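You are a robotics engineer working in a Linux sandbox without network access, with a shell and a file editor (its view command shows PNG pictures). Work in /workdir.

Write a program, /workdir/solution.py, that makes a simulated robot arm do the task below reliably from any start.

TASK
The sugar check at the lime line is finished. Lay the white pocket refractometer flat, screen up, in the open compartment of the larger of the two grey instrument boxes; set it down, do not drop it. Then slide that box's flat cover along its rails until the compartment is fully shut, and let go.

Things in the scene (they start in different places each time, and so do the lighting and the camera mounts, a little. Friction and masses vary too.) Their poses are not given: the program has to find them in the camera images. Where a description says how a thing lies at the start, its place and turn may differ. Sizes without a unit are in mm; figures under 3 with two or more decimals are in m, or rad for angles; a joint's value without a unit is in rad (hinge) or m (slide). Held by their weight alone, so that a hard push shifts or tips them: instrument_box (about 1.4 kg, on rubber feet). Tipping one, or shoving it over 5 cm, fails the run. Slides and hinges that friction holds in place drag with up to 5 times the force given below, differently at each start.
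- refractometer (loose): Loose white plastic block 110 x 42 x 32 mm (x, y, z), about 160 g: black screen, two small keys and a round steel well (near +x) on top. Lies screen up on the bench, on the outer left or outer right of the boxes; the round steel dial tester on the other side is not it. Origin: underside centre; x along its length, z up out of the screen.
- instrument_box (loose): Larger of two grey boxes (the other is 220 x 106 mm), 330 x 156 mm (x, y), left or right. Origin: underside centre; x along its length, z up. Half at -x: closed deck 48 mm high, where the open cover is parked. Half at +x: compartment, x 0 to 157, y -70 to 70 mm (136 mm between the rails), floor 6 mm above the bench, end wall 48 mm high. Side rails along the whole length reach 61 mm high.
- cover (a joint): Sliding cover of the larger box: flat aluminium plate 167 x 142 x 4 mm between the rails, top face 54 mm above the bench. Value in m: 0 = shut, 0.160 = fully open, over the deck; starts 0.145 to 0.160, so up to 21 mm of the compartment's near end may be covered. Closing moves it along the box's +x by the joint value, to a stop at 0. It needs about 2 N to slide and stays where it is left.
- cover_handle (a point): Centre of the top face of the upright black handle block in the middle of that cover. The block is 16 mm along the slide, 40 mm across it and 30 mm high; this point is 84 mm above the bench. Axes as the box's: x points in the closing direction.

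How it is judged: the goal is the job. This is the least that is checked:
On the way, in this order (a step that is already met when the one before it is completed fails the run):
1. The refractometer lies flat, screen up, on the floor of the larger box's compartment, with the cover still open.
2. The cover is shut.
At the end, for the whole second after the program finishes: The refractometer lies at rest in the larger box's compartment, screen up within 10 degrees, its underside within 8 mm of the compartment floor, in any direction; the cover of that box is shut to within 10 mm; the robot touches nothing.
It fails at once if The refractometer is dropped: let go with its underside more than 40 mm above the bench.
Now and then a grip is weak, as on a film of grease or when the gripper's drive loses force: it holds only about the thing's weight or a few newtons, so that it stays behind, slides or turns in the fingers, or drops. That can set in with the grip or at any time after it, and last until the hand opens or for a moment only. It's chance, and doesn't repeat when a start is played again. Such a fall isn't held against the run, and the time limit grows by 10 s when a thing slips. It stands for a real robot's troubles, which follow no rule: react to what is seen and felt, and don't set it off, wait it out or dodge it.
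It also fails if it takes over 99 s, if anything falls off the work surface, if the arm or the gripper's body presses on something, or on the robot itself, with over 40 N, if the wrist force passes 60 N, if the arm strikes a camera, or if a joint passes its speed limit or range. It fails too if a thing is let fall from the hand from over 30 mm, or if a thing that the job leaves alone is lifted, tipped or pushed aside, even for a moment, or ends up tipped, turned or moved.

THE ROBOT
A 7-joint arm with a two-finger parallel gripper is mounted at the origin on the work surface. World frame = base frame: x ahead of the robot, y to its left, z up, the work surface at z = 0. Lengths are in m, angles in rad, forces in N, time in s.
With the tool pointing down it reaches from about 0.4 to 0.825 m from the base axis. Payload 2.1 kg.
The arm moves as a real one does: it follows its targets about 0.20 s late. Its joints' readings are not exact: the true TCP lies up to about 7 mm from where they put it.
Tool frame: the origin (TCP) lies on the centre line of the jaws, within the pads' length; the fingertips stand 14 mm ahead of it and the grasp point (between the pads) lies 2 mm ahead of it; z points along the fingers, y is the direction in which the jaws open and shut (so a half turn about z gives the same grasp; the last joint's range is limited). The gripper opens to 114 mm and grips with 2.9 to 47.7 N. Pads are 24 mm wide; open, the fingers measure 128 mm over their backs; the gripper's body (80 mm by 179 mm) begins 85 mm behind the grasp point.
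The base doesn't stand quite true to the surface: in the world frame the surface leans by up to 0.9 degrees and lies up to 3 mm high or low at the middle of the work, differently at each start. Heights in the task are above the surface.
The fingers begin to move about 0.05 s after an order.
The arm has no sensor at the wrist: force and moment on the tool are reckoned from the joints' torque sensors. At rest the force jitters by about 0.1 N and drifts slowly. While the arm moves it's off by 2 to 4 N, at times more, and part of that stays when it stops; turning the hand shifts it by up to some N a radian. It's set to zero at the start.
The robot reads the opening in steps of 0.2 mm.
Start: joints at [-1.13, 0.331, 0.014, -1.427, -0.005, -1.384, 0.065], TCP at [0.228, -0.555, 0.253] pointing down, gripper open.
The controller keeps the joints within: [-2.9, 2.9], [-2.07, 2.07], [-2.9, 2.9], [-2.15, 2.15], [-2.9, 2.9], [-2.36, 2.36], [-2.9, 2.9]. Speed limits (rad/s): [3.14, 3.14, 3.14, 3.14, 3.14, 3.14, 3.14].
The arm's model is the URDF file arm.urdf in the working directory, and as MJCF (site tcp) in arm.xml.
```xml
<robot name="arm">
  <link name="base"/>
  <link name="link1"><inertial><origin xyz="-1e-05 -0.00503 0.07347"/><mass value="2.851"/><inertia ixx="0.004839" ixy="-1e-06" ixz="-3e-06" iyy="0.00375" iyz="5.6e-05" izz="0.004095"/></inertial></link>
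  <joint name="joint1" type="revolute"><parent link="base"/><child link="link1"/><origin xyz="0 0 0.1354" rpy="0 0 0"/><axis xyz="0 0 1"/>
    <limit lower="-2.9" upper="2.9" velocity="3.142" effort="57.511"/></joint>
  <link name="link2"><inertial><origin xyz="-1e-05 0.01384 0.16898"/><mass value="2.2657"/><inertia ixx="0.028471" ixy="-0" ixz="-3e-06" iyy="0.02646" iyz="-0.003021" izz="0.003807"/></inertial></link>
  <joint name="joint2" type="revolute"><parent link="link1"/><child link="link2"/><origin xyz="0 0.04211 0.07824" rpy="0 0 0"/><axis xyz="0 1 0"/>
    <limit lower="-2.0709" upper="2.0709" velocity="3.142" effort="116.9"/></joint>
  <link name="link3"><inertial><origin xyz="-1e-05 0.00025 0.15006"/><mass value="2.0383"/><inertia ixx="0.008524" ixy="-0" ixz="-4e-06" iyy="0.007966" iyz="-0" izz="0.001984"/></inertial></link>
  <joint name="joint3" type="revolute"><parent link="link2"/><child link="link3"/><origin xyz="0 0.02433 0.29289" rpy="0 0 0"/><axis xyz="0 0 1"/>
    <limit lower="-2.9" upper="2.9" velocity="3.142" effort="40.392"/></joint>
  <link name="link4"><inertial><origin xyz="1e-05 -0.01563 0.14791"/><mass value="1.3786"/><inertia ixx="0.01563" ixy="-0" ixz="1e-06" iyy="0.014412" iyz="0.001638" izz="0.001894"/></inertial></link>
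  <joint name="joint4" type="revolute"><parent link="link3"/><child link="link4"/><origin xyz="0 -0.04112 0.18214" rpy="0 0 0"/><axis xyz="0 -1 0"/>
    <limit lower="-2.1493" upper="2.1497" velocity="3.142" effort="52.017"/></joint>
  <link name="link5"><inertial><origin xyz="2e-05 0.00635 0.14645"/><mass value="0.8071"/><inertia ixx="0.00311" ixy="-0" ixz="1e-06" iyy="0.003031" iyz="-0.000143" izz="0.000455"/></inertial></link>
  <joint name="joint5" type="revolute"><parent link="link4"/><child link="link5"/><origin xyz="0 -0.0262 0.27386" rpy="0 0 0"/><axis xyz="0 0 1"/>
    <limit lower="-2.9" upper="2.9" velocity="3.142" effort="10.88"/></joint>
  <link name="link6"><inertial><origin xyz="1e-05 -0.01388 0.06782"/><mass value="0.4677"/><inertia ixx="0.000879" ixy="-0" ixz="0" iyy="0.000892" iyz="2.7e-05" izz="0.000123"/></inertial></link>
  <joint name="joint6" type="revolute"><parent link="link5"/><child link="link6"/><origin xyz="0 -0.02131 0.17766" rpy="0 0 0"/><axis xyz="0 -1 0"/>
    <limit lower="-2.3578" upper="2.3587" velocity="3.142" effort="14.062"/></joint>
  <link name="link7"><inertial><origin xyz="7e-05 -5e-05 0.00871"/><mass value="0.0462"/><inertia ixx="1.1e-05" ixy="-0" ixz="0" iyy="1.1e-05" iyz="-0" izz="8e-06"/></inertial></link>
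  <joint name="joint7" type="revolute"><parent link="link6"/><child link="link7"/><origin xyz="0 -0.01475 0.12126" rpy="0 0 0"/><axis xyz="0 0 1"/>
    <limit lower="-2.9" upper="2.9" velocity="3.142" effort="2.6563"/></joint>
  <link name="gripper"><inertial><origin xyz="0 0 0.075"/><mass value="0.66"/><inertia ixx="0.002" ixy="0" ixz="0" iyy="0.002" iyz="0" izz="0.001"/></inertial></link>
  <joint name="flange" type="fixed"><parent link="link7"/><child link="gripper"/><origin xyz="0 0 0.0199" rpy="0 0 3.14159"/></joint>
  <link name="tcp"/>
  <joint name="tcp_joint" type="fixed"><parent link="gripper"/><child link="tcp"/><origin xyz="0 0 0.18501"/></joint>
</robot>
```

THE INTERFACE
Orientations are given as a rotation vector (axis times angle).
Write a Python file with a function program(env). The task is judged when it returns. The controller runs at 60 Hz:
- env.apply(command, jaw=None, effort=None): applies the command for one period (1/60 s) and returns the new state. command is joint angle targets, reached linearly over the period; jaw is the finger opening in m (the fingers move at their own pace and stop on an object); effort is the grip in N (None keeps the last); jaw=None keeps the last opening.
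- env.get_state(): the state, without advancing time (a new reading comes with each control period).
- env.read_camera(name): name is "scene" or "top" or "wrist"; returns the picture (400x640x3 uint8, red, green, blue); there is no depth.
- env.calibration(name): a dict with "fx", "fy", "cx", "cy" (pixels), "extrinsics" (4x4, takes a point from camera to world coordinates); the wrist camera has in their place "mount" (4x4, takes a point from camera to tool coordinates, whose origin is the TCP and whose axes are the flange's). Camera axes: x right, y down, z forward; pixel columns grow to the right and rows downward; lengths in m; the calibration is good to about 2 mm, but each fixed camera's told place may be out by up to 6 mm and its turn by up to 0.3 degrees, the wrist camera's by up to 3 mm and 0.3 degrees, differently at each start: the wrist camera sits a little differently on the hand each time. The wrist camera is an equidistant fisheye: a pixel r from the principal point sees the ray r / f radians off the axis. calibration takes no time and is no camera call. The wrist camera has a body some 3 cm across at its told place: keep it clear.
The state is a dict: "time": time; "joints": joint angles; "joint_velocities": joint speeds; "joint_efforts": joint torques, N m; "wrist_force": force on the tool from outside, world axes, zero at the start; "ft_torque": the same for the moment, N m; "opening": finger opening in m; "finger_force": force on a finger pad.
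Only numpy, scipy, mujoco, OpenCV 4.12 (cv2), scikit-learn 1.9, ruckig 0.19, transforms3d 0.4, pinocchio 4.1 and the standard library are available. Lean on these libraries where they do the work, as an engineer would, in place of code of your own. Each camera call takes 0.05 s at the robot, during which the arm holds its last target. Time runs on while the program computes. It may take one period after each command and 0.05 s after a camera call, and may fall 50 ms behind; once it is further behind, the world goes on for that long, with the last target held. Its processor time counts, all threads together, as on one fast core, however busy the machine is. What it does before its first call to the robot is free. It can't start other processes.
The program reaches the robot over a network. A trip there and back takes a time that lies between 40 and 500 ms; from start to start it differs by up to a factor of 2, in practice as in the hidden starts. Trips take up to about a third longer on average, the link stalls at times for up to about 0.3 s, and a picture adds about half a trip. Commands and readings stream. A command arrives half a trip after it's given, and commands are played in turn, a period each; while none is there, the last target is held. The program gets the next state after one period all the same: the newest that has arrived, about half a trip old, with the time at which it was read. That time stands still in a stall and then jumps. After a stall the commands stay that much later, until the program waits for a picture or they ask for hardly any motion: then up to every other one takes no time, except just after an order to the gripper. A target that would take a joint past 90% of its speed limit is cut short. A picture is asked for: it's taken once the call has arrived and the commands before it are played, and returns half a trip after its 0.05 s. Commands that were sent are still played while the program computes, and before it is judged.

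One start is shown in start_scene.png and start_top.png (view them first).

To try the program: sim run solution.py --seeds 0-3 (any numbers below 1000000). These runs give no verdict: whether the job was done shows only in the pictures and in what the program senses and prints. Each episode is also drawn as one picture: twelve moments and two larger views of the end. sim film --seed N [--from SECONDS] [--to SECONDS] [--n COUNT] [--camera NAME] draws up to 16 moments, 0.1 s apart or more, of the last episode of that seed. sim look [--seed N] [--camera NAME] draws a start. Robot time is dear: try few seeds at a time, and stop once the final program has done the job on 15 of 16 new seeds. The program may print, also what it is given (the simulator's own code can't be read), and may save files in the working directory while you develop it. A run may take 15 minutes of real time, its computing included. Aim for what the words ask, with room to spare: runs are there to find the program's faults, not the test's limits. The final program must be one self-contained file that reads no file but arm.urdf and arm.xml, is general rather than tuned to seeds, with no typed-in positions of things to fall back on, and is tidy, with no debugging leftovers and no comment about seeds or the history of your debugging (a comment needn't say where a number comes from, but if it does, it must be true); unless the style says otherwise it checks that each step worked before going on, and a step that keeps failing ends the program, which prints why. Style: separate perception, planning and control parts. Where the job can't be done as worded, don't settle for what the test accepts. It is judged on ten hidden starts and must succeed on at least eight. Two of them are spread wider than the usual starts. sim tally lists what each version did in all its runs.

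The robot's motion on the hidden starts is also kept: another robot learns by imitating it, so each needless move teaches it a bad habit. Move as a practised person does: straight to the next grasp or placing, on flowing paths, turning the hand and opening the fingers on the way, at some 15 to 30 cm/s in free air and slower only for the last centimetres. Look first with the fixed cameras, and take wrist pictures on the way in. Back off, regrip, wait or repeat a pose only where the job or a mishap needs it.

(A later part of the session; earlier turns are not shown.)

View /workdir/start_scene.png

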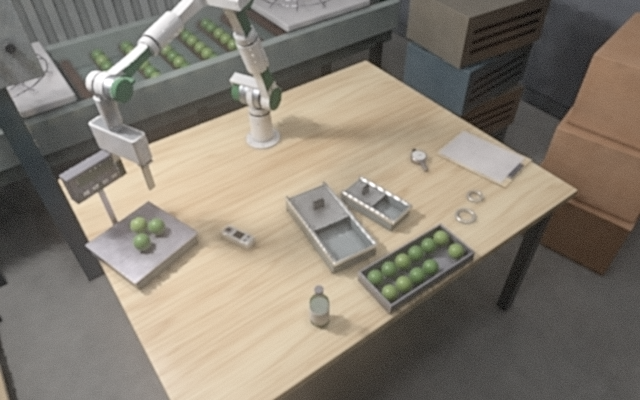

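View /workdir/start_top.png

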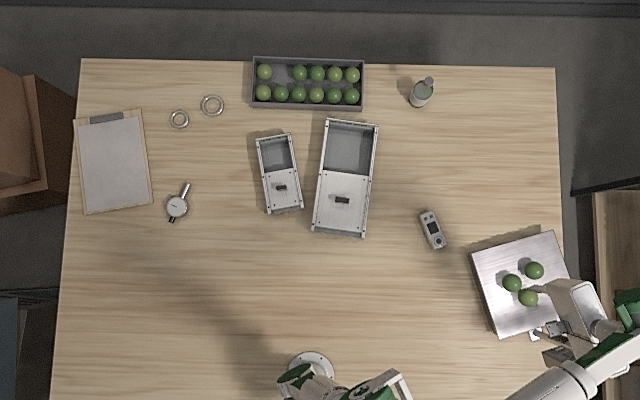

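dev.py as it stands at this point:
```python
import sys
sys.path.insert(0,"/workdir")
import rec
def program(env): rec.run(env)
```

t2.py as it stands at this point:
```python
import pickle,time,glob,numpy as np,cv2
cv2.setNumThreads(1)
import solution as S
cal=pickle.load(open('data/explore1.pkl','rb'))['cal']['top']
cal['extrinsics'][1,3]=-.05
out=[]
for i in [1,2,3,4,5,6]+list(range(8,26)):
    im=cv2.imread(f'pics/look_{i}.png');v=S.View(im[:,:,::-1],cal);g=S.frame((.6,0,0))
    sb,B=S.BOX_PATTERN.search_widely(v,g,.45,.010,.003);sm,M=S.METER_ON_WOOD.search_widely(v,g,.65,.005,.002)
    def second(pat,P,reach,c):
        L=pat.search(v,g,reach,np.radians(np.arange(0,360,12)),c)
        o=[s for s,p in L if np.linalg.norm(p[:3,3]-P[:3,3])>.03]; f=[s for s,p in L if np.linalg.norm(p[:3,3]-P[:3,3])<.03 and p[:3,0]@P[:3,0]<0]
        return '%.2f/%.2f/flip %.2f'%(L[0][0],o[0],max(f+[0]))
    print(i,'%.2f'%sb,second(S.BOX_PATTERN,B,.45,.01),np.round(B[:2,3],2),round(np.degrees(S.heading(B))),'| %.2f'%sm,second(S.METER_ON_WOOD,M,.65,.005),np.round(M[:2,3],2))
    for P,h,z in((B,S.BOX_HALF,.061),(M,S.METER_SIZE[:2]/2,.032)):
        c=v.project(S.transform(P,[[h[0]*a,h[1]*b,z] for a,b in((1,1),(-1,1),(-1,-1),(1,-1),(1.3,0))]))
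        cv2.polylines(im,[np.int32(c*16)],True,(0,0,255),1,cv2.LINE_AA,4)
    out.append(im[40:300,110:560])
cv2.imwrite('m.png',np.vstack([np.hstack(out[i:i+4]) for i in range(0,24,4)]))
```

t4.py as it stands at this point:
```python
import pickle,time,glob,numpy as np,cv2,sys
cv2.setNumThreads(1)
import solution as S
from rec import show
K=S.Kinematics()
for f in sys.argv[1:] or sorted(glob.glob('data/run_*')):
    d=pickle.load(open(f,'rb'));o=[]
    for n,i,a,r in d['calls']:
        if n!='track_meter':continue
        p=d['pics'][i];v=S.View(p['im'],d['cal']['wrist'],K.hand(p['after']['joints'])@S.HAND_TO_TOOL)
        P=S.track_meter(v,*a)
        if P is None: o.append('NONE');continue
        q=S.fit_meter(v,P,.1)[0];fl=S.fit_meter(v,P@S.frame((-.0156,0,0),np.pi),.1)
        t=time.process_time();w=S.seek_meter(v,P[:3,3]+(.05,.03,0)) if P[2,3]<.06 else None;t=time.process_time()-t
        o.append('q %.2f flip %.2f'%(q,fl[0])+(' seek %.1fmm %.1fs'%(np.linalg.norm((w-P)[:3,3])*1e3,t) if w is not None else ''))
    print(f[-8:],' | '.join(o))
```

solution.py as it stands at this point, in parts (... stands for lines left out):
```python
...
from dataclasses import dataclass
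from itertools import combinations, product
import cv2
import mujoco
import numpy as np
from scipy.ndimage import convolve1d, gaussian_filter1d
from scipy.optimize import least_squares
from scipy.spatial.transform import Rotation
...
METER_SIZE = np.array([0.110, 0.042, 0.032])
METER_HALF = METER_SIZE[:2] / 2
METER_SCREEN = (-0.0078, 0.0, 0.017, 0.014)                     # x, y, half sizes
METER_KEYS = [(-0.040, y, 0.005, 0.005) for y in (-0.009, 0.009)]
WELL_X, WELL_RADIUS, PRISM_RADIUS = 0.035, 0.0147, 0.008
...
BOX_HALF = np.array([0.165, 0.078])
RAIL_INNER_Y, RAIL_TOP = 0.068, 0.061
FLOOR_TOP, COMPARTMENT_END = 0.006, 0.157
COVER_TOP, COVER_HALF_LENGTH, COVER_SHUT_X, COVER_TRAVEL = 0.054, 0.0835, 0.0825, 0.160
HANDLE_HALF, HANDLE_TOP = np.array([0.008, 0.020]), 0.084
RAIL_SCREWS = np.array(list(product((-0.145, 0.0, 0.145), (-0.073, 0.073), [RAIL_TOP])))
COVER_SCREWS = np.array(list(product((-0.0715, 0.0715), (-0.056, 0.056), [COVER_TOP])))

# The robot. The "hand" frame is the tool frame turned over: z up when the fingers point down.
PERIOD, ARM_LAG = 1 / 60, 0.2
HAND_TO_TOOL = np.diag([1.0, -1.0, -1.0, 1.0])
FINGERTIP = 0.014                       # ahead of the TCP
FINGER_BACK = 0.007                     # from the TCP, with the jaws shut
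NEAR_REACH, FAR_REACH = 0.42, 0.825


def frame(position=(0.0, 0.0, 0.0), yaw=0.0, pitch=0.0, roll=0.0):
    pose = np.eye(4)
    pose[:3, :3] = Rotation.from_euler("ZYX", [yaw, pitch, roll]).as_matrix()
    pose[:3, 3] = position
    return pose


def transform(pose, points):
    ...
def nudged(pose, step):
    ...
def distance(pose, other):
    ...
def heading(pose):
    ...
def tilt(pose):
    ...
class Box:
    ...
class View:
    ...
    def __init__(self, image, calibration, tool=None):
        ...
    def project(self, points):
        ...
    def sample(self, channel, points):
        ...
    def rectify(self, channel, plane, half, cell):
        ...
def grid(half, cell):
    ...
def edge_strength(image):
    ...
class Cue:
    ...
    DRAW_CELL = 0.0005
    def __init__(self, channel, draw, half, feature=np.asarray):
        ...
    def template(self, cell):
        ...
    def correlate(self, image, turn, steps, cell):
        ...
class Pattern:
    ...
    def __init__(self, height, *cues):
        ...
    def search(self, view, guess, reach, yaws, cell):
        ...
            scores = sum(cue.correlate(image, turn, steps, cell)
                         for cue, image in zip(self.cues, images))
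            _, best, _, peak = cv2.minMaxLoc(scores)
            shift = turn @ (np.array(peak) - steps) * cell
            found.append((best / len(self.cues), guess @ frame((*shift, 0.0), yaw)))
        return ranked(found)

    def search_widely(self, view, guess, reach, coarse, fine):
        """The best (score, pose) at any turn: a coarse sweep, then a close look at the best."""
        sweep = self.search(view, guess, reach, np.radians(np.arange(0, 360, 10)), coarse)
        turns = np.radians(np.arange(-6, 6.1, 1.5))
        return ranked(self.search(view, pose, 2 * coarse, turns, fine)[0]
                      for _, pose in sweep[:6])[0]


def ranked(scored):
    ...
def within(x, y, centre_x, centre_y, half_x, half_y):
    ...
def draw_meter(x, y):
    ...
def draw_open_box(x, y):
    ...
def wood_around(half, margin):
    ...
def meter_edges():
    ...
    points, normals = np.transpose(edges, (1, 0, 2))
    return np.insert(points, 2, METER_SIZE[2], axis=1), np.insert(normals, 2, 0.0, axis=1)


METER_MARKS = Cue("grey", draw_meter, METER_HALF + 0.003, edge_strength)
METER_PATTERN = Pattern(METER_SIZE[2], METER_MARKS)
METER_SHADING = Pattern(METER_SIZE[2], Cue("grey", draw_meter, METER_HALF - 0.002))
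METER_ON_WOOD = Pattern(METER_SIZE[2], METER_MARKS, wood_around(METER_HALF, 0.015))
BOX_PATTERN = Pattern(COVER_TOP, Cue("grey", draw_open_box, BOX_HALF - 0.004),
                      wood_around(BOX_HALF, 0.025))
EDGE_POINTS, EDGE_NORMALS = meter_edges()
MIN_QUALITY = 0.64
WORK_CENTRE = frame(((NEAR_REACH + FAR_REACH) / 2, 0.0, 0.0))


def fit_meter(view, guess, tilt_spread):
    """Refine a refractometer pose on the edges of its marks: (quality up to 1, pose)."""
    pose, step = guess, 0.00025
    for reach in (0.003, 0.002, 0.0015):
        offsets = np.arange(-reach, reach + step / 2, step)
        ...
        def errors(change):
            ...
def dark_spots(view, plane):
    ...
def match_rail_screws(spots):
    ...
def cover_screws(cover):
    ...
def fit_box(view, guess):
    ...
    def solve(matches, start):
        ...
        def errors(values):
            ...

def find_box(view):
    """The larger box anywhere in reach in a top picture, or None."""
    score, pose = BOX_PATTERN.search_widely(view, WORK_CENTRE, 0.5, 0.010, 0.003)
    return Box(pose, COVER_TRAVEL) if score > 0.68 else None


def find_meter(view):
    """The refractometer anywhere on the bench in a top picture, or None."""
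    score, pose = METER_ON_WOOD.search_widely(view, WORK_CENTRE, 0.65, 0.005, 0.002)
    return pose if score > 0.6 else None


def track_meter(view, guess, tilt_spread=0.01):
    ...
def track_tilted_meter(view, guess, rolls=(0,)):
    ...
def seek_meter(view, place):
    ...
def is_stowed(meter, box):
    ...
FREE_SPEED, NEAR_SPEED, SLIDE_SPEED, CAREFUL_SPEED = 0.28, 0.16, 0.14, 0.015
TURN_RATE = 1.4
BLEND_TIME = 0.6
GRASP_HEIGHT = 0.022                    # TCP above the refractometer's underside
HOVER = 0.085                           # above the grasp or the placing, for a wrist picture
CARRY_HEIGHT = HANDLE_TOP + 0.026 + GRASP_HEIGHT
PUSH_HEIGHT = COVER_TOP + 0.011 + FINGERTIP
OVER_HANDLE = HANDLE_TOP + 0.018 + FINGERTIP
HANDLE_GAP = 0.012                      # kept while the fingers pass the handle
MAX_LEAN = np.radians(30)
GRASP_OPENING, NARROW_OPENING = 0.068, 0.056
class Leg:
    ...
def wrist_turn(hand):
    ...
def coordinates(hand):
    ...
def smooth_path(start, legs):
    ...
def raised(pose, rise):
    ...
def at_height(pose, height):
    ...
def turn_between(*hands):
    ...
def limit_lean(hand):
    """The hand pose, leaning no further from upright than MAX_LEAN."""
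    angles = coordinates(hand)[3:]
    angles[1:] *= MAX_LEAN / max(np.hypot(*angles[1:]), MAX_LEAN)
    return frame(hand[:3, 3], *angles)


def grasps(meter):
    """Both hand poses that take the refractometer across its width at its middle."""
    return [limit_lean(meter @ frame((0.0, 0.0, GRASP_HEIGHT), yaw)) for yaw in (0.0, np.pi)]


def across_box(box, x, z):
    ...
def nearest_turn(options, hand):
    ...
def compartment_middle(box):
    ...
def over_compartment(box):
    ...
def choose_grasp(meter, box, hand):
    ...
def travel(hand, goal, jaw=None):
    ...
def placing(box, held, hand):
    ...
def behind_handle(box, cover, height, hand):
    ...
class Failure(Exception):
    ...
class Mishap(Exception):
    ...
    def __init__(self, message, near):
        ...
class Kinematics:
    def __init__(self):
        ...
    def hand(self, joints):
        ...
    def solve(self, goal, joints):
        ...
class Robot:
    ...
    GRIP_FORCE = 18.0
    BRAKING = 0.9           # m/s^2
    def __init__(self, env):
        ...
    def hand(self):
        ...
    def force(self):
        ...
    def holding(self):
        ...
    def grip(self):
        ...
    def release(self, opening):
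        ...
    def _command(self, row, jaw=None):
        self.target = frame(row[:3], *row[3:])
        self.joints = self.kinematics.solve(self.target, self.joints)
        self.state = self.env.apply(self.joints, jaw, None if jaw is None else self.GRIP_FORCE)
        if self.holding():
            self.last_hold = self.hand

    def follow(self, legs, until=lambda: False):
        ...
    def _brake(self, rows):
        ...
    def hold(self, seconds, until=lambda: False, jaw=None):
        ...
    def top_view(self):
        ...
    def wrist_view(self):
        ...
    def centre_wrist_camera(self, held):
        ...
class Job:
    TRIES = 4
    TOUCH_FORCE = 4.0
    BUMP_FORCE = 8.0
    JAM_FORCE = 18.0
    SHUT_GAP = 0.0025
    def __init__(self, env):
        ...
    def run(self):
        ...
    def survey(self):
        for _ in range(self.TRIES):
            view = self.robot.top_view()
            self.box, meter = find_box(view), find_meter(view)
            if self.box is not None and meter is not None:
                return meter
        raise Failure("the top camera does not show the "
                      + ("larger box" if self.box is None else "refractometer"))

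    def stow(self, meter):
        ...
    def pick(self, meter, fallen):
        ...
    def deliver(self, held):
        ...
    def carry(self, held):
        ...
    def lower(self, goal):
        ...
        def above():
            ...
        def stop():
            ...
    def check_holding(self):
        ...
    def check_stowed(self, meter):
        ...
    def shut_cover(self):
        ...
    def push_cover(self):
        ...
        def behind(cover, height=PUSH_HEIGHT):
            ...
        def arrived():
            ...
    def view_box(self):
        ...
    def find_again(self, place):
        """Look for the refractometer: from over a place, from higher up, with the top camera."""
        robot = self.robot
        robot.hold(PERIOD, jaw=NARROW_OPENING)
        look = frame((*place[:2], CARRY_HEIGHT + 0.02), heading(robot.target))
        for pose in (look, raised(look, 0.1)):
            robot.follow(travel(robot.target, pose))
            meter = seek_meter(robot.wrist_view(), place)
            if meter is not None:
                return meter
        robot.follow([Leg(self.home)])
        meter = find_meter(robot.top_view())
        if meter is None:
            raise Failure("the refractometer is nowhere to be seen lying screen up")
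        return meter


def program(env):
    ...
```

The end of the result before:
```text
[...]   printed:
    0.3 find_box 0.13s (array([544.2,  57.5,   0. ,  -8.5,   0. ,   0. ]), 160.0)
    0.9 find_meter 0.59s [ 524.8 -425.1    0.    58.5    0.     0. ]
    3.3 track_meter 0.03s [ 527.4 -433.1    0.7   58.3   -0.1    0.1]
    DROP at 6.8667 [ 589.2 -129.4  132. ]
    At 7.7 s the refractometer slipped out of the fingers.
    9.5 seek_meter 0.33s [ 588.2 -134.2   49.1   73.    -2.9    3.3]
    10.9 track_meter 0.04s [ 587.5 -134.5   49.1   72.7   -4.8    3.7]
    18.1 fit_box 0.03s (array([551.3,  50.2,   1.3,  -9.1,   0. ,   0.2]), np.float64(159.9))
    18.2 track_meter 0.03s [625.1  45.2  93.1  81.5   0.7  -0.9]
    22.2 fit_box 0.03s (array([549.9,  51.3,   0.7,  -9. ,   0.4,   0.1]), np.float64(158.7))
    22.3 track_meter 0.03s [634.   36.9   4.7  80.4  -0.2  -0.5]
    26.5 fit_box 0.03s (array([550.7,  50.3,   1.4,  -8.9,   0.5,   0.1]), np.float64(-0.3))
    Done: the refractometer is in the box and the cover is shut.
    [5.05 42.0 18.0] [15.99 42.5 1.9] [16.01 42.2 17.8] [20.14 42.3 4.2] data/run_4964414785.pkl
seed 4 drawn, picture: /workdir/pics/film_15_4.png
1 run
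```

```bash
cd /workdir; python3 -c "
import pickle,cv2,numpy as np
R=[]
for f in ('4839190893','4925017437','4964414785'):
    d=pickle.load(open('data/run_%s.pkl'%f,'rb'))
    R.append(np.hstack([p['im'][:,:,::-1] for p in d['pics'][2:5]]))
cv2.imwrite('m.png',np.vstack(R))"
```

View /workdir/m.png

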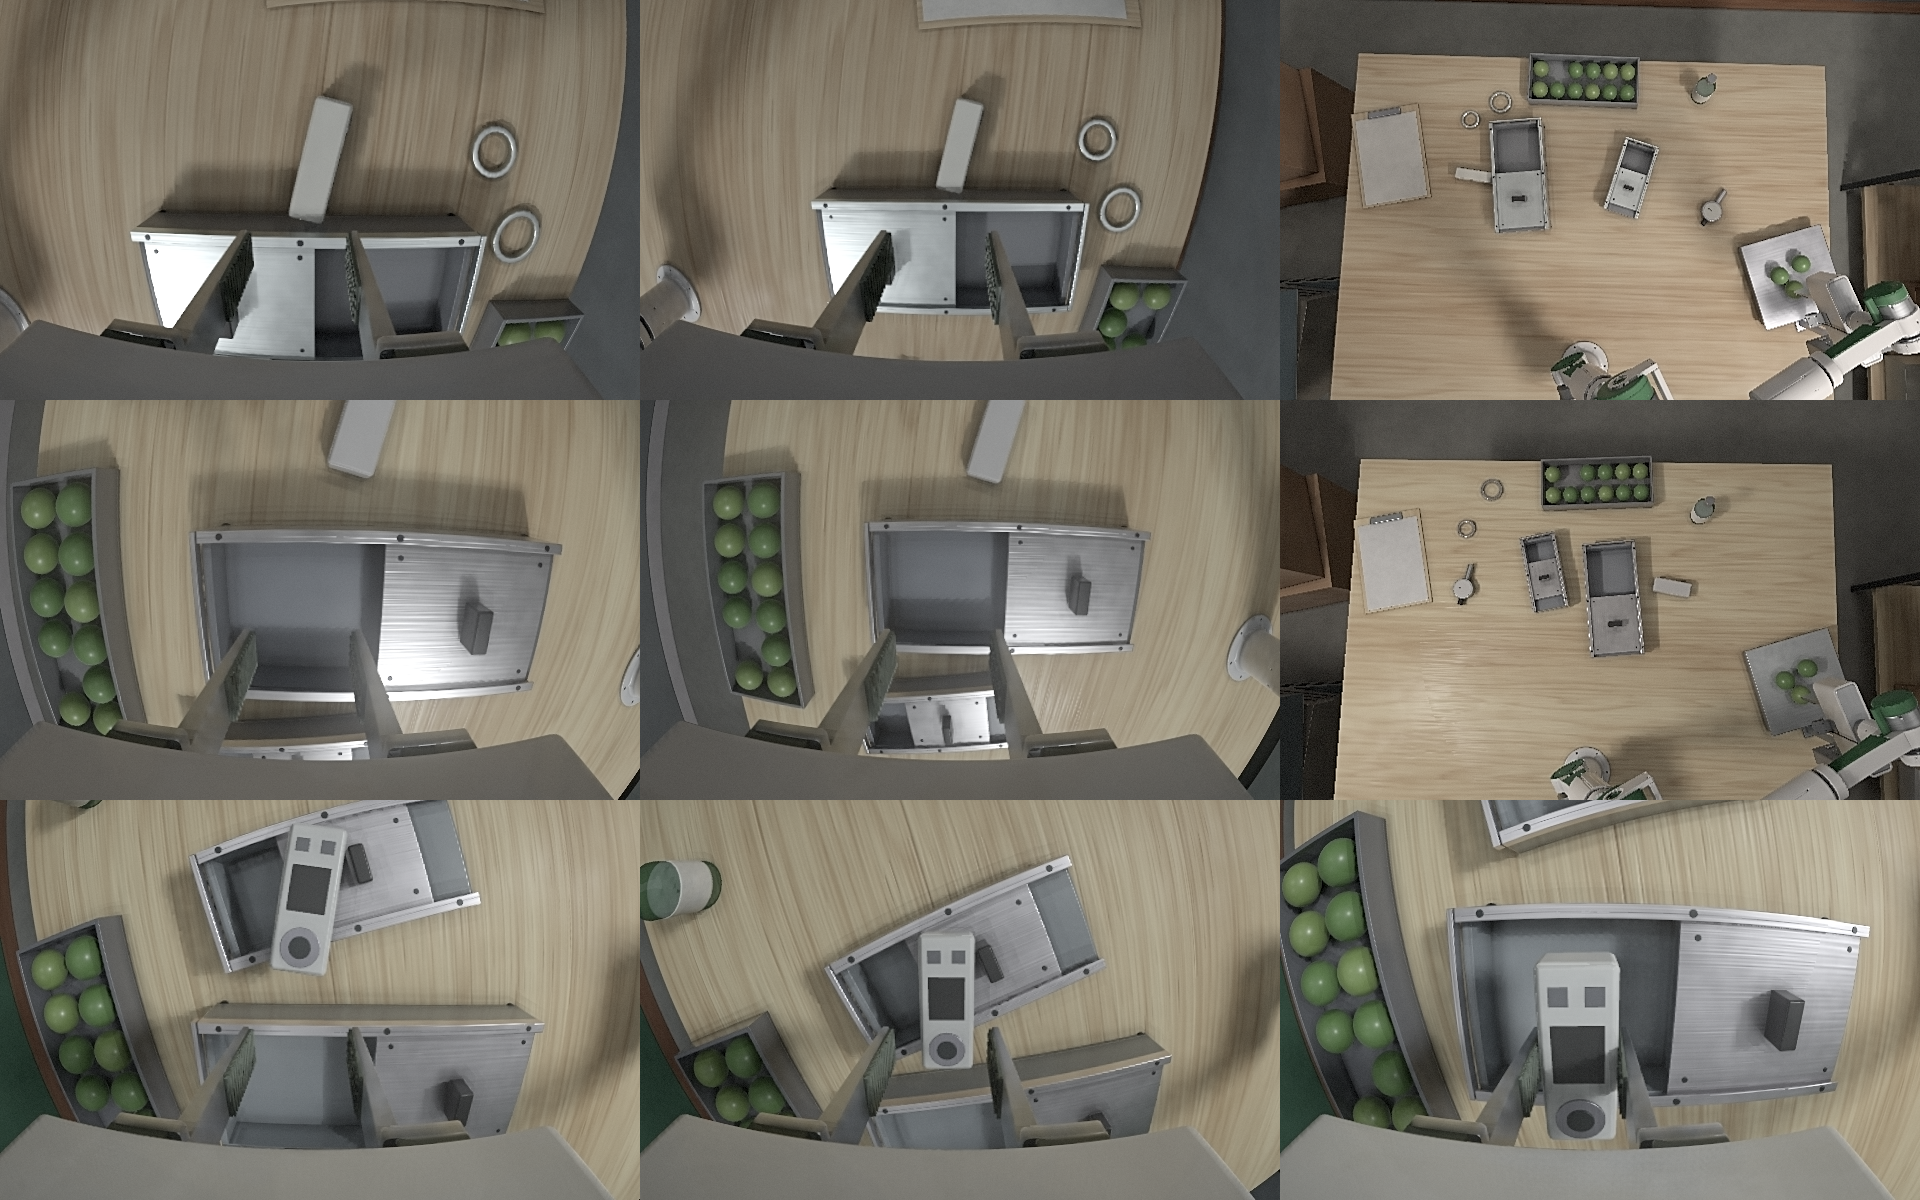

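```bash
cd /workdir; python3 - <<'E'
s=open('solution.py').read()
def rep(a,b):
    global s
    assert a in s,a
    s=s.replace(a,b,1)
rep('''    def search_widely(self, view, guess, reach, coarse, fine):''','''    def search_widely(self, view, guess, reach, coarse, fine, rough=None):''')
rep("sweep = self.search(view, guess, reach,","sweep = (rough or self).search(view, guess, reach,")
rep("sweep[:6]","sweep[:8]")
rep("METER_ON_WOOD = Pattern(METER_SIZE[2], METER_MARKS, wood_around(METER_HALF, 0.015))","METER_OUTLINE = Pattern(METER_SIZE[2], wood_around(METER_HALF, 0.015))\nMETER_ON_WOOD = Pattern(METER_SIZE[2], METER_MARKS, *METER_OUTLINE.cues)")
rep("0.65, 0.005, 0.002)","0.65, 0.005, 0.002, METER_OUTLINE)")
open('solution.py','w').write(s)
E
sed -i 's/,.65,.005,.002)/,.65,.005,.002,S.METER_OUTLINE)/; s/second(S.METER_ON_WOOD/second(S.METER_OUTLINE/' t2.py; python3 t2.py | cut -d'|' -f2; sim run dev.py --seeds 11-18 | grep -v "find_box\|drawn"
```

```text
 0.81 0.93/0.81/flip 0.93 [0.6  0.26]
 0.86 0.97/0.80/flip 0.97 [ 0.45 -0.34]
 0.81 0.91/0.80/flip 0.91 [ 0.53 -0.51]
 0.79 0.95/0.76/flip 0.95 [0.56 0.28]
 0.84 0.95/0.77/flip 0.95 [ 0.53 -0.43]
 0.80 0.93/0.76/flip 0.93 [0.52 0.32]
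 0.87 0.94/0.81/flip 0.94 [ 0.61 -0.29]
 0.84 0.96/0.72/flip 0.96 [0.43 0.27]
 0.79 0.95/0.78/flip 0.95 [0.42 0.43]
 0.87 0.96/0.76/flip 0.96 [ 0.5  -0.36]
 0.88 0.95/0.83/flip 0.95 [ 0.58 -0.33]
 0.85 0.94/0.79/flip 0.94 [ 0.52 -0.33]
 0.84 0.94/0.72/flip 0.94 [0.47 0.34]
 0.81 0.94/0.73/flip 0.94 [0.48 0.27]
 0.83 0.94/0.73/flip 0.94 [0.43 0.26]
 0.86 0.97/0.73/flip 0.97 [ 0.52 -0.43]
 0.79 0.93/0.80/flip 0.93 [0.42 0.36]
 0.81 0.94/0.81/flip 0.94 [0.52 0.33]
 0.85 0.97/0.71/flip 0.97 [ 0.48 -0.33]
 0.82 0.93/0.72/flip 0.93 [ 0.6  -0.38]
 0.79 0.96/0.76/flip 0.96 [0.56 0.29]
 0.84 0.93/0.75/flip 0.93 [0.44 0.29]
 0.83 0.92/0.75/flip 0.92 [ 0.63 -0.4 ]
 0.82 0.95/0.72/flip 0.95 [ 0.49 -0.39]
seed 11: ran (18.21 s, 0.46 s of it while the program computed)
  peaks (forces smoothed over 0.04 s; joint_speed as a share of its limit): {'wrist_N': 10.56, 'joint_speed': 0.25}
  printed:
    0.6 find_meter 0.15s [ 484.5 -294.9    0.    91.5    0.     0. ]
    3.3 track_meter 0.03s [ 488.6 -297.3   -3.2   90.8   -0.1    0.1]
    7.8 fit_box 0.03s (array([512.3,  16.4,  -2.4, -10.4,  -0.5,   0.1]), np.float64(153.5))
    7.9 track_meter 0.03s [584.2   5.8  91.5  80.   -0.7   0.1]
    12.2 fit_box 0.02s (array([511.4,  16.9,  -3.9, -10.3,  -0.3,   0.1]), np.float64(152.4))
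    12.3 track_meter 0.03s [598.6   0.9  -0.   79.7  -0.6  -1.4]
    16.8 fit_box 0.03s (array([512.4,  16.8,  -2.2, -10.2,  -0.1,   0.1]), np.float64(-0.4))
    Done: the refractometer is in the box and the cover is shut.
    [4.97 42.0 17.8] data/run_5030489772.pkl
seed 12: ran (20.38 s, 0.42 s of it while the program computed)
  peaks (forces smoothed over 0.04 s; joint_speed as a share of its limit): {'wrist_N': 5.99, 'joint_speed': 0.25}
  printed:
    0.5 find_meter 0.14s [453.1 387.4   0.  -54.    0.    0. ]
    5.2 track_meter 0.03s [457.8 380.8  -2.6 -54.5  -0.1  -0. ]
    10.7 fit_box 0.03s (array([ 516.4, -228.7,    6. ,   -7.2,   -1.1,   -0.1]), np.float64(159.8))
    10.8 track_meter 0.03s [ 599.  -229.9   93.4  -97.1   -1.4    0.7]
    14.9 fit_box 0.04s (array([ 514.1, -228.2,    5.5,   -7.2,   -0.9,   -0.1]), np.float64(158.6))
    15.0 track_meter 0.03s [ 598.9 -239.7   10.1  -97.2   -0.8    2.2]
    19.0 fit_box 0.03s (array([ 515.1, -228.1,    6.1,   -7.1,   -0.7,   -0.1]), np.float64(-0.3))
    Done: the refractometer is in the box and the cover is shut.
    [6.83 42.0 17.9] data/run_5031474812.pkl
seed 13: ran (20.77 s, 0.47 s of it while the program computed)
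  peaks (forces smoothed over 0.04 s; joint_speed as a share of its limit): {'wrist_N': 7.5, 'joint_speed': 0.23}
  printed:
    0.5 find_meter 0.14s [486.2 323.    0.  144.5   0.    0. ]
    5.1 track_meter 0.03s [483.7 310.9   3.9 144.9  -0.3   0. ]
    9.9 fit_box 0.03s (array([547.1, -77.8,   2.7,  -5.4,   0.3,   0.1]), np.float64(147.7))
    10.0 track_meter 0.03s [639.5 -71.5  90.7  85.5  -1.    0.8]
    15.3 fit_box 0.03s (array([547.3, -77.6,   1.2,  -5.5,   0.6,   0.2]), np.float64(146.5))
    15.3 track_meter 0.04s [638.2 -85.5   4.2  84.4  -0.8  -0.4]
    19.3 fit_box 0.03s (array([548.5, -77.7,   2.7,  -5.4,   0.7,   0.1]), np.float64(-0.3))
    Done: the refractometer is in the box and the cover is shut.
    [6.77 42.0 18.0] data/run_5038313564.pkl
seed 14: ran (20.46 s, 0.46 s of it while the program computed)
  peaks (forces smoothed over 0.04 s; joint_speed as a share of its limit): {'wrist_N': 9.18, 'joint_speed': 0.25}
  printed:
    0.5 find_meter 0.14s [441.9 316.2   0.  124.5   0.    0. ]
    5.0 track_meter 0.03s [446.6 308.7  -2.9 124.1  -0.1  -0. ]
    10.2 fit_box 0.03s (array([ 609.1, -191.3,    3.6,    6.8,   -0.8,   -0.1]), np.float64(155.6))
    10.3 track_meter 0.03s [ 691.9 -169.    88.8   97.1   -0.8   -0.2]
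    14.6 fit_box 0.04s (array([ 607.9, -190.7,    2.8,    6.9,   -0.5,   -0.2]), np.float64(154.3))
    14.6 track_meter 0.03s [ 693.9 -181.3    8.9   96.4    0.1   -1.5]
    19.0 fit_box 0.03s (array([ 608.5, -190.9,    3.7,    7. ,   -0.3,   -0.2]), np.float64(-0.4))
    Done: the refractometer is in the box and the cover is shut.
    [6.62 42.0 17.6] data/run_5034018573.pkl
seed 15: ran (18.57 s, 0.47 s of it while the program computed)
  peaks (forces smoothed over 0.04 s; joint_speed as a share of its limit): {'wrist_N': 10.96, 'joint_speed': 0.43}
  printed:
    0.6 find_meter 0.14s [ 509.3 -405.8    0.   -27.     0.     0. ]
    3.2 track_meter 0.03s [ 507.4 -409.3   -5.9  -28.4   -0.1    0. ]
    8.2 fit_box 0.04s (array([541. ,  26.1,   1.6,  -9.9,  -0.4,   1.2]), np.float64(149.4))
    8.3 track_meter 0.03s [624.2  13.9  93.3 -98.7  -1.    0.7]
    12.4 fit_box 0.03s (array([536. ,  26.3,   1.1,  -9.9,  -0.2,   1.1]), np.float64(148.2))
    12.5 track_meter 0.03s [623.7  12.6   7.3 -99.8   0.1   1.2]
    17.1 fit_box 0.03s (array([537.4,  26.1,   2.1,  -9.9,  -0.1,   1.3]), np.float64(-0.4))
    Done: the refractometer is in the box and the cover is shut.
    [4.88 42.0 17.9] data/run_5052772285.pkl
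seed 16: ran (21.43 s, 0.42 s of it while the program computed)
  peaks (forces smoothed over 0.04 s; joint_speed as a share of its limit): {'wrist_N': 7.6, 'joint_speed': 0.3}
  printed:
    0.6 find_meter 0.14s [425.9 410.7   0.   28.5   0.    0. ]
    5.5 track_meter 0.03s [433.  412.5  -0.8  28.8   0.5   0. ]
    11.4 fit_box 0.03s (array([ 540.1, -259.3,    6.8,   -3.6,   -0.2,   -0.5]), np.float64(148.2))
    11.4 track_meter 0.03s [ 622.2 -264.6   92.    87.3    0.6    0.9]
    15.9 fit_box 0.03s (array([ 541. , -258.7,    6.2,   -3.6,   -0.1,   -0.6]), np.float64(147.3))
    15.9 track_meter 0.03s [ 632.1 -263.5   11.    85.8   -0.2   -1.2]
    20.0 fit_box 0.02s (array([ 542. , -259.1,    7.1,   -3.7,    0.1,   -0.6]), np.float64(-0.2))
    Done: the refractometer is in the box and the cover is shut.
    [7.13 42.0 17.6] data/run_5055000557.pkl
seed 17: ran (20.07 s, 0.42 s of it while the program computed)
  peaks (forces smoothed over 0.04 s; joint_speed as a share of its limit): {'wrist_N': 9.34, 'joint_speed': 0.47}
  printed:
    0.5 find_meter 0.13s [507.3 372.    0.   20.    0.    0. ]
    5.3 track_meter 0.03s [518.2 362.1   5.6  19.    0.    0. ]
    10.0 fit_box 0.04s (array([589.4,  32.5,   5.4,  -3.1,  -0.5,   0.6]), np.float64(154.9))
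    10.1 track_meter 0.03s [661.6  35.7  92.9  87.2  -1.    1.4]
    14.4 fit_box 0.04s (array([589.9,  30.7,   4.9,  -3.3,  -0.3,   0.5]), np.float64(154.1))
    14.4 track_meter 0.04s [677.7  28.6  10.6  87.   -1.7  -1. ]
    18.7 fit_box 0.02s (array([591.3,  30.9,   6.2,  -3.4,  -0.2,   0.5]), np.float64(-0.0))
    Done: the refractometer is in the box and the cover is shut.
    [7.00 42.0 17.9] [12.19 42.2 4.2] data/run_5056032036.pkl
seed 18: ran (13.57 s, 0.4 s of it while the program computed)
  peaks (forces smoothed over 0.04 s; joint_speed as a share of its limit): {'wrist_N': 7.78, 'joint_speed': 0.32}
  printed:
    0.5 find_meter 0.13s [ 463.7 -306.2    0.  -103.     0.     0. ]
    3.2 track_meter 0.03s [ 460.9 -311.5    1.9 -102.4    0.1    0.1]
    7.4 fit_box 0.03s (array([496.9, -75.5,   5.2,  -9.4,  -1. ,   0.5]), np.float64(156.2))
    7.5 track_meter 0.03s [575.9 -85.3  92.8 -98.6  -0.6   0.7]
    11.7 fit_box 0.03s (array([495.2, -75.1,   4.4,  -9.2,  -0.8,   0.6]), np.float64(155.0))
    11.7 track_meter 0.03s [579.5 -89.5  11.  -99.1  -0.1   2. ]
    Stopped: the hand cannot reach [ 0.4 -0.1  0.1]
    [4.83 42.0 18.0] [9.49 42.2 2.4] data/run_5055461298.pkl
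8 run
```

```bash
cd /workdir; python3 - <<'E'
s=open('solution.py').read()
def rep(a,b):
    global s
    assert a in s,a
    s=s.replace(a,b,1)
rep("NEAR_REACH, FAR_REACH = 0.42, 0.825\n","""NEAR_REACH, FAR_REACH = 0.42, 0.825
SHOULDER_HEIGHT, WRIST_TO_TCP = 0.2136, 0.326
LEAST_SPAN = 0.462                      # shoulder to wrist, with the elbow short of its limit
""")
rep("def grasps(meter):",'''def spare_elbow(hand):
    """The hand pose, leaned outward about the TCP where the elbow could not fold far enough."""
    radius = np.hypot(*hand[:2, 3])
    wrist = hand[:3, 3] + WRIST_TO_TCP * hand[:3, 2]
    least = np.sqrt(max(LEAST_SPAN ** 2 - (wrist[2] - SHOULDER_HEIGHT) ** 2, 0.0))
    short = 0.008 * np.logaddexp(0.0, (least - np.hypot(*wrist[:2])) / 0.008)      # a soft ramp
    axis = np.array([-hand[1, 3], hand[0, 3], 0.0]) / radius
    return nudged(hand, np.r_[0.0, 0.0, 0.0, axis @ hand[:3, :3] * short / WRIST_TO_TCP])


def grasps(meter):''')
rep("self.kinematics.solve(self.target, self.joints)","self.kinematics.solve(spare_elbow(self.target), self.joints)")
rep('''def find_meter(view):''','''def find_meter(view, least_score):''')
rep("return pose if score > 0.6 else","return pose if score > least_score else")
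rep("find_box(view), find_meter(view)","find_box(view), find_meter(view, OUTLINE_SCORE)")
rep("find_meter(robot.top_view())","find_meter(robot.top_view(), SCREEN_UP_SCORE)")
rep("MIN_QUALITY = 0.64\n","MIN_QUALITY = 0.64\nOUTLINE_SCORE, SCREEN_UP_SCORE = 0.55, 0.7      # in a top picture: the block; its marks too\n")
open('solution.py','w').write(s)
E
cat > t5.py <<'E'
import numpy as np,solution as S,pickle,glob,cv2,sys
K=S.Kinematics();q0=np.array([-1.13, 0.331, 0.014, -1.427, -0.005, -1.384, 0.065])
for x in(.45,.42,.39,.36,.33,.30,.8,.85):
  o=[]
  for z in(.022,.079,.116,.132):
    q=q0;rows,_=S.smooth_path(K.hand(q),[S.Leg(S.frame((.55,0,.13),-1.57)),S.Leg(S.frame((x,0,z),-1.57))])
    try:
        for r in rows:q=K.solve(S.spare_elbow(S.frame(r[:3],*r[3:])),q)
        o.append('q4 %.2f lean %.1f'%(q[3],np.degrees(S.tilt(K.hand(q)))))
    except S.Failure as e:o.append('FAIL')
  print(x,o)
img=np.full((900,1500,3),255,np.uint8);k=0
for f in sorted(glob.glob('data/run_*')):
    d=pickle.load(open(f,'rb'));c=d['calls']
    B=[x[3] for x in c if x[0]=='fit_box' and x[3]];M=[x[3] for x in c if x[0]=='track_meter']
    if len(B)==3 and M[-1] is not None: print(f[-8:],np.round((np.linalg.inv(B[1][0])@M[-1])[:3,3]*1e3,1),'box moved',np.round((B[2][0]-B[1][0])[:2,3]*1e3,1))
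    if f[-8:-4] in('3564','2285','6036','2036'):
        t=np.array([l[2]['time'] for l in d['log']]);t,i=np.unique(t,return_index=True);P=np.array([K.hand(d['log'][j][2]['joints'])[:3,3] for j in i])
        v=np.linalg.norm(P[3:]-P[:-3],axis=1)/(t[3:]-t[:-3]);y0=290+300*k;k+=1
        for s_ in range(22):cv2.line(img,(s_*68,y0),(s_*68,y0-280),(225,225,225))
        for vv in(0,.1,.2,.3):cv2.line(img,(0,int(y0-vv*800)),(1500,int(y0-vv*800)),(200,200,200))
        cv2.polylines(img,[np.int32(np.c_[t[2:-1]*68,y0-v*800])],False,(0,0,200),1);cv2.polylines(img,[np.int32(np.c_[t*68,y0-P[:,2]*800])],False,(200,0,0),1)
cv2.imwrite('m.png',img)
E
python3 t5.py
```

View /workdir/m.png

```text
0.45 ['q4 -2.08 lean 0.4', 'q4 -2.04 lean 0.0', 'q4 -2.00 lean 0.0', 'q4 -1.98 lean 0.0']
0.42 ['q4 -2.10 lean 4.0', 'q4 -2.09 lean 1.0', 'q4 -2.06 lean 0.1', 'q4 -2.04 lean 0.0']
0.39 ['q4 -2.11 lean 9.1', 'q4 -2.10 lean 5.4', 'q4 -2.10 lean 2.3', 'q4 -2.09 lean 1.2']
0.36 ['q4 -2.11 lean 14.4', 'q4 -2.11 lean 10.6', 'q4 -2.11 lean 7.3', 'q4 -2.11 lean 5.7']
0.33 ['q4 -2.12 lean 19.7', 'q4 -2.12 lean 15.9', 'q4 -2.11 lean 12.6', 'q4 -2.11 lean 10.9']
0.3 ['FAIL', 'FAIL', 'q4 -2.12 lean 17.9', 'q4 -2.12 lean 16.2']
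0.8 ['q4 -1.02 lean 0.0', 'q4 -0.96 lean 0.0', 'q4 -0.92 lean 0.0', 'q4 -0.90 lean 0.0']
0.85 ['q4 -0.77 lean 0.0', 'q4 -0.70 lean 0.0', 'q4 -0.64 lean 0.0', 'q4 -0.61 lean 0.0']
5527.pkl [87.6  1.1  4.5] box moved [ 1.5 -0.1]
1833.pkl [86.3  0.2  6.1] box moved [ 1.  -0.4]
8097.pkl [84.9  0.3  4.9] box moved [ 0.9 -0.3]
5957.pkl [90.5  0.4  4.9] box moved [ 1.4 -0.1]
2887.pkl [89.7  1.9  4.5] box moved [ 1.1 -0.1]
3198.pkl [84.8 -1.4  5.1] box moved [ 0.6 -1.4]
9122.pkl [88.9  0.9  3. ] box moved [1.1 0.5]
6454.pkl [86.2  0.3  5.6] box moved [ 0.8 -0.7]
4785.pkl [85.3 -1.   4.6] box moved [ 0.8 -1. ]
9772.pkl [88.6 -0.2  3.5] box moved [ 1.  -0.1]
4812.pkl [85.7 -0.7  3.3] box moved [1.  0.2]
8573.pkl [86.5 -1.   5.3] box moved [ 0.7 -0.2]
3564.pkl [91.2  0.9  3.9] box moved [ 1.2 -0.1]
2285.pkl [88.8  1.7  5.8] box moved [ 1.4 -0.2]
0557.pkl [91.3  1.   4.7] box moved [ 1.1 -0.4]
2036.pkl [87.8  3.   5.2] box moved [1.3 0.2]
```

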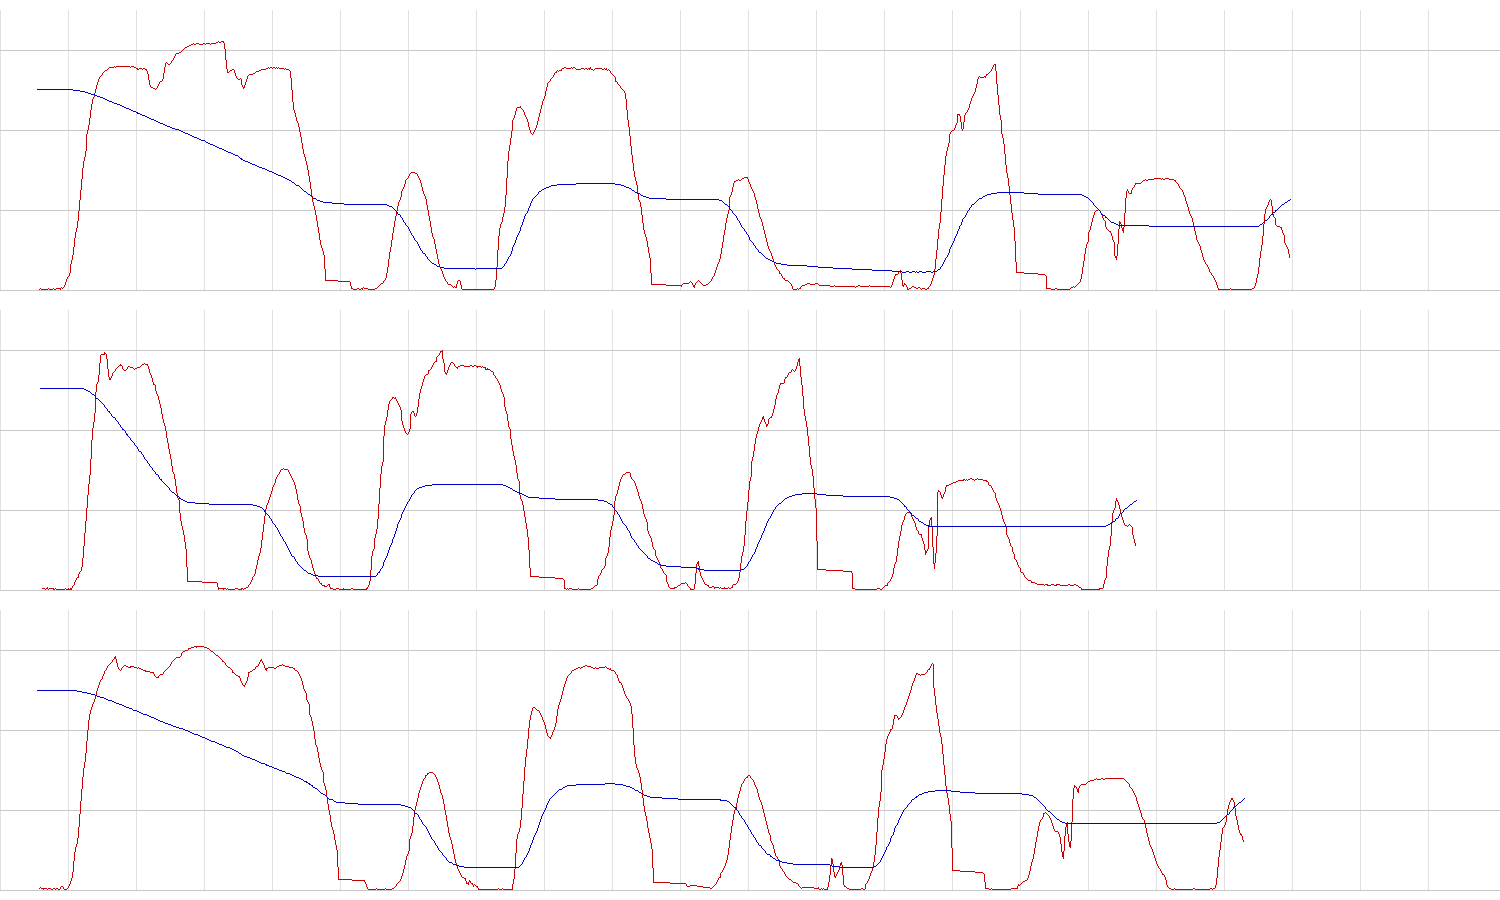

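```bash
cd /workdir; cat > an4.py <<'E'
import sys,pickle,numpy as np,cv2,glob
import solution as S
np.set_printoptions(precision=1,suppress=True,linewidth=200)
K=S.Kinematics()
for f in sorted(glob.glob('data/run_50*')):
    d=pickle.load(open(f,'rb'))
    B=[(c[1],c[3]) for c in d['calls'] if c[0]=='fit_box'];M=[c[3] for c in d['calls'] if c[0]=='track_meter']
    p=d['pics'][B[0][0]];iB=p['i'];I=np.linalg.inv(B[0][1][0]);held=np.linalg.inv(K.hand(p['after']['joints']))@M[1]
    ir=[i for i,l in enumerate(d['log']) if i>iB and l[1]][0]
    s=d['log'][ir][2];print(f[-8:],'held',held[:3,3]*1e3,'rest',p['after']['wrist_force'][2].round(1),'F',s['wrist_force'][2].round(1),'underside at release',(I@K.hand(s['joints'])@held)[:3,3]*1e3,'dur',(ir-iB)/60)
    if '3564' in f:
      for i in range(iB+60,ir+30,8):
        q,j,s=d['log'][i];print(round(s['time'],2),(I@K.hand(q))[:3,3]*1e3,(I@K.hand(s['joints']))[:3,3]*1e3,s['wrist_force'],round(s['opening']*1e3,1),round(s['finger_force']))
E
python3 an4.py
```

```text
9772.pkl held [ -0.6  -0.4 -21.7] rest -0.4 F 3.9 underside at release [84.9 -0.1  5.3] dur 1.8333333333333333
4812.pkl held [  2.    1.2 -19.8] rest -1.0 F 2.9 underside at release [81.6 -0.7  5.4] dur 1.8333333333333333
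8573.pkl held [ -1.5  -0.  -24.4] rest -2.4 F 2.2 underside at release [83.8 -0.2  5.2] dur 1.9166666666666667
3564.pkl held [ -1.   -1.4 -22.5] rest -0.1 F 3.9 underside at release [88.2  0.1  0.1] dur 2.8833333333333333
11.0 [88.8 -0.7 31.4] [88.6 -0.2 65.6] [ 1.4  2.1 -0.4] 42.0 18
11.14 [88.8 -0.7 28.8] [88.4 -0.7 48.5] [ 1.2  1.8 -0.8] 42.0 18
11.28 [88.8 -0.7 27.8] [88.5 -0.4 37.7] [ 0.9  2.2 -0.8] 42.0 18
11.41 [88.8 -0.7 27.1] [88.7 -0.4 32. ] [ 1.1  1.6 -0.7] 42.0 18
11.54 [88.8 -0.7 26.4] [88.9 -0.3 29.4] [ 0.8  1.5 -0.7] 42.0 18
11.68 [88.8 -0.7 25.8] [89.  -0.3 28.4] [0.4 1.4 1.5] 42.0 18
11.81 [88.8 -0.7 25.3] [89.2 -0.4 28.2] [-0.3  1.3  3.5] 42.0 18
11.93 [88.8 -0.7 24.8] [89.2 -0.5 27.3] [0.5 1.3 3.3] 42.0 18
12.07 [88.8 -0.7 24.2] [89.3 -0.5 26.3] [0.9 0.9 2.9] 42.0 18
12.21 [88.8 -0.7 23.7] [89.2 -0.5 25.5] [0.9 1.2 3.1] 42.0 18
12.34 [88.8 -0.7 23.2] [89.3 -0.5 24.9] [1.1 1.5 3.1] 42.0 18
12.47 [88.8 -0.7 22.6] [89.3 -0.5 24.3] [1.1 1.9 3.5] 42.0 18
12.6 [88.8 -0.7 22.1] [89.3 -0.6 23.8] [1.6 1.7 3.2] 42.0 18
12.74 [88.8 -0.7 21.6] [89.3 -0.6 23.2] [1.6 1.6 3.1] 42.0 18
12.88 [88.8 -0.7 21. ] [89.3 -0.6 22.6] [1.5 1.2 3.9] 42.0 18
13.01 [88.8 -0.7 21. ] [89.3 -0.6 22. ] [1.3 1.6 4.3] 42.0 18
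13.14 [88.8 -0.7 21. ] [89.3 -0.6 21.3] [0.8 1.3 2.3] 42.8 0
13.28 [88.8 -0.7 21.1] [87.1 -0.7 20.3] [1.2 0.4 2.1] 57.6 0
2285.pkl held [  1.5   3.6 -19.8] rest 0.6 F 5.1 underside at release [86.8  0.3  7. ] dur 1.6666666666666667
0557.pkl held [ -1.2   1.9 -21.1] rest -2.3 F 2.4 underside at release [87.8 -0.2  4.6] dur 1.9333333333333333
1298.pkl held [  0.6   0.4 -20.3] rest 0.2 F 4.5 underside at release [83.3 -0.8  6. ] dur 1.7333333333333334
2036.pkl held [  0.4   1.9 -20.2] rest -0.9 F 3.7 underside at release [84.6  0.1  5.3] dur 1.8666666666666667
```

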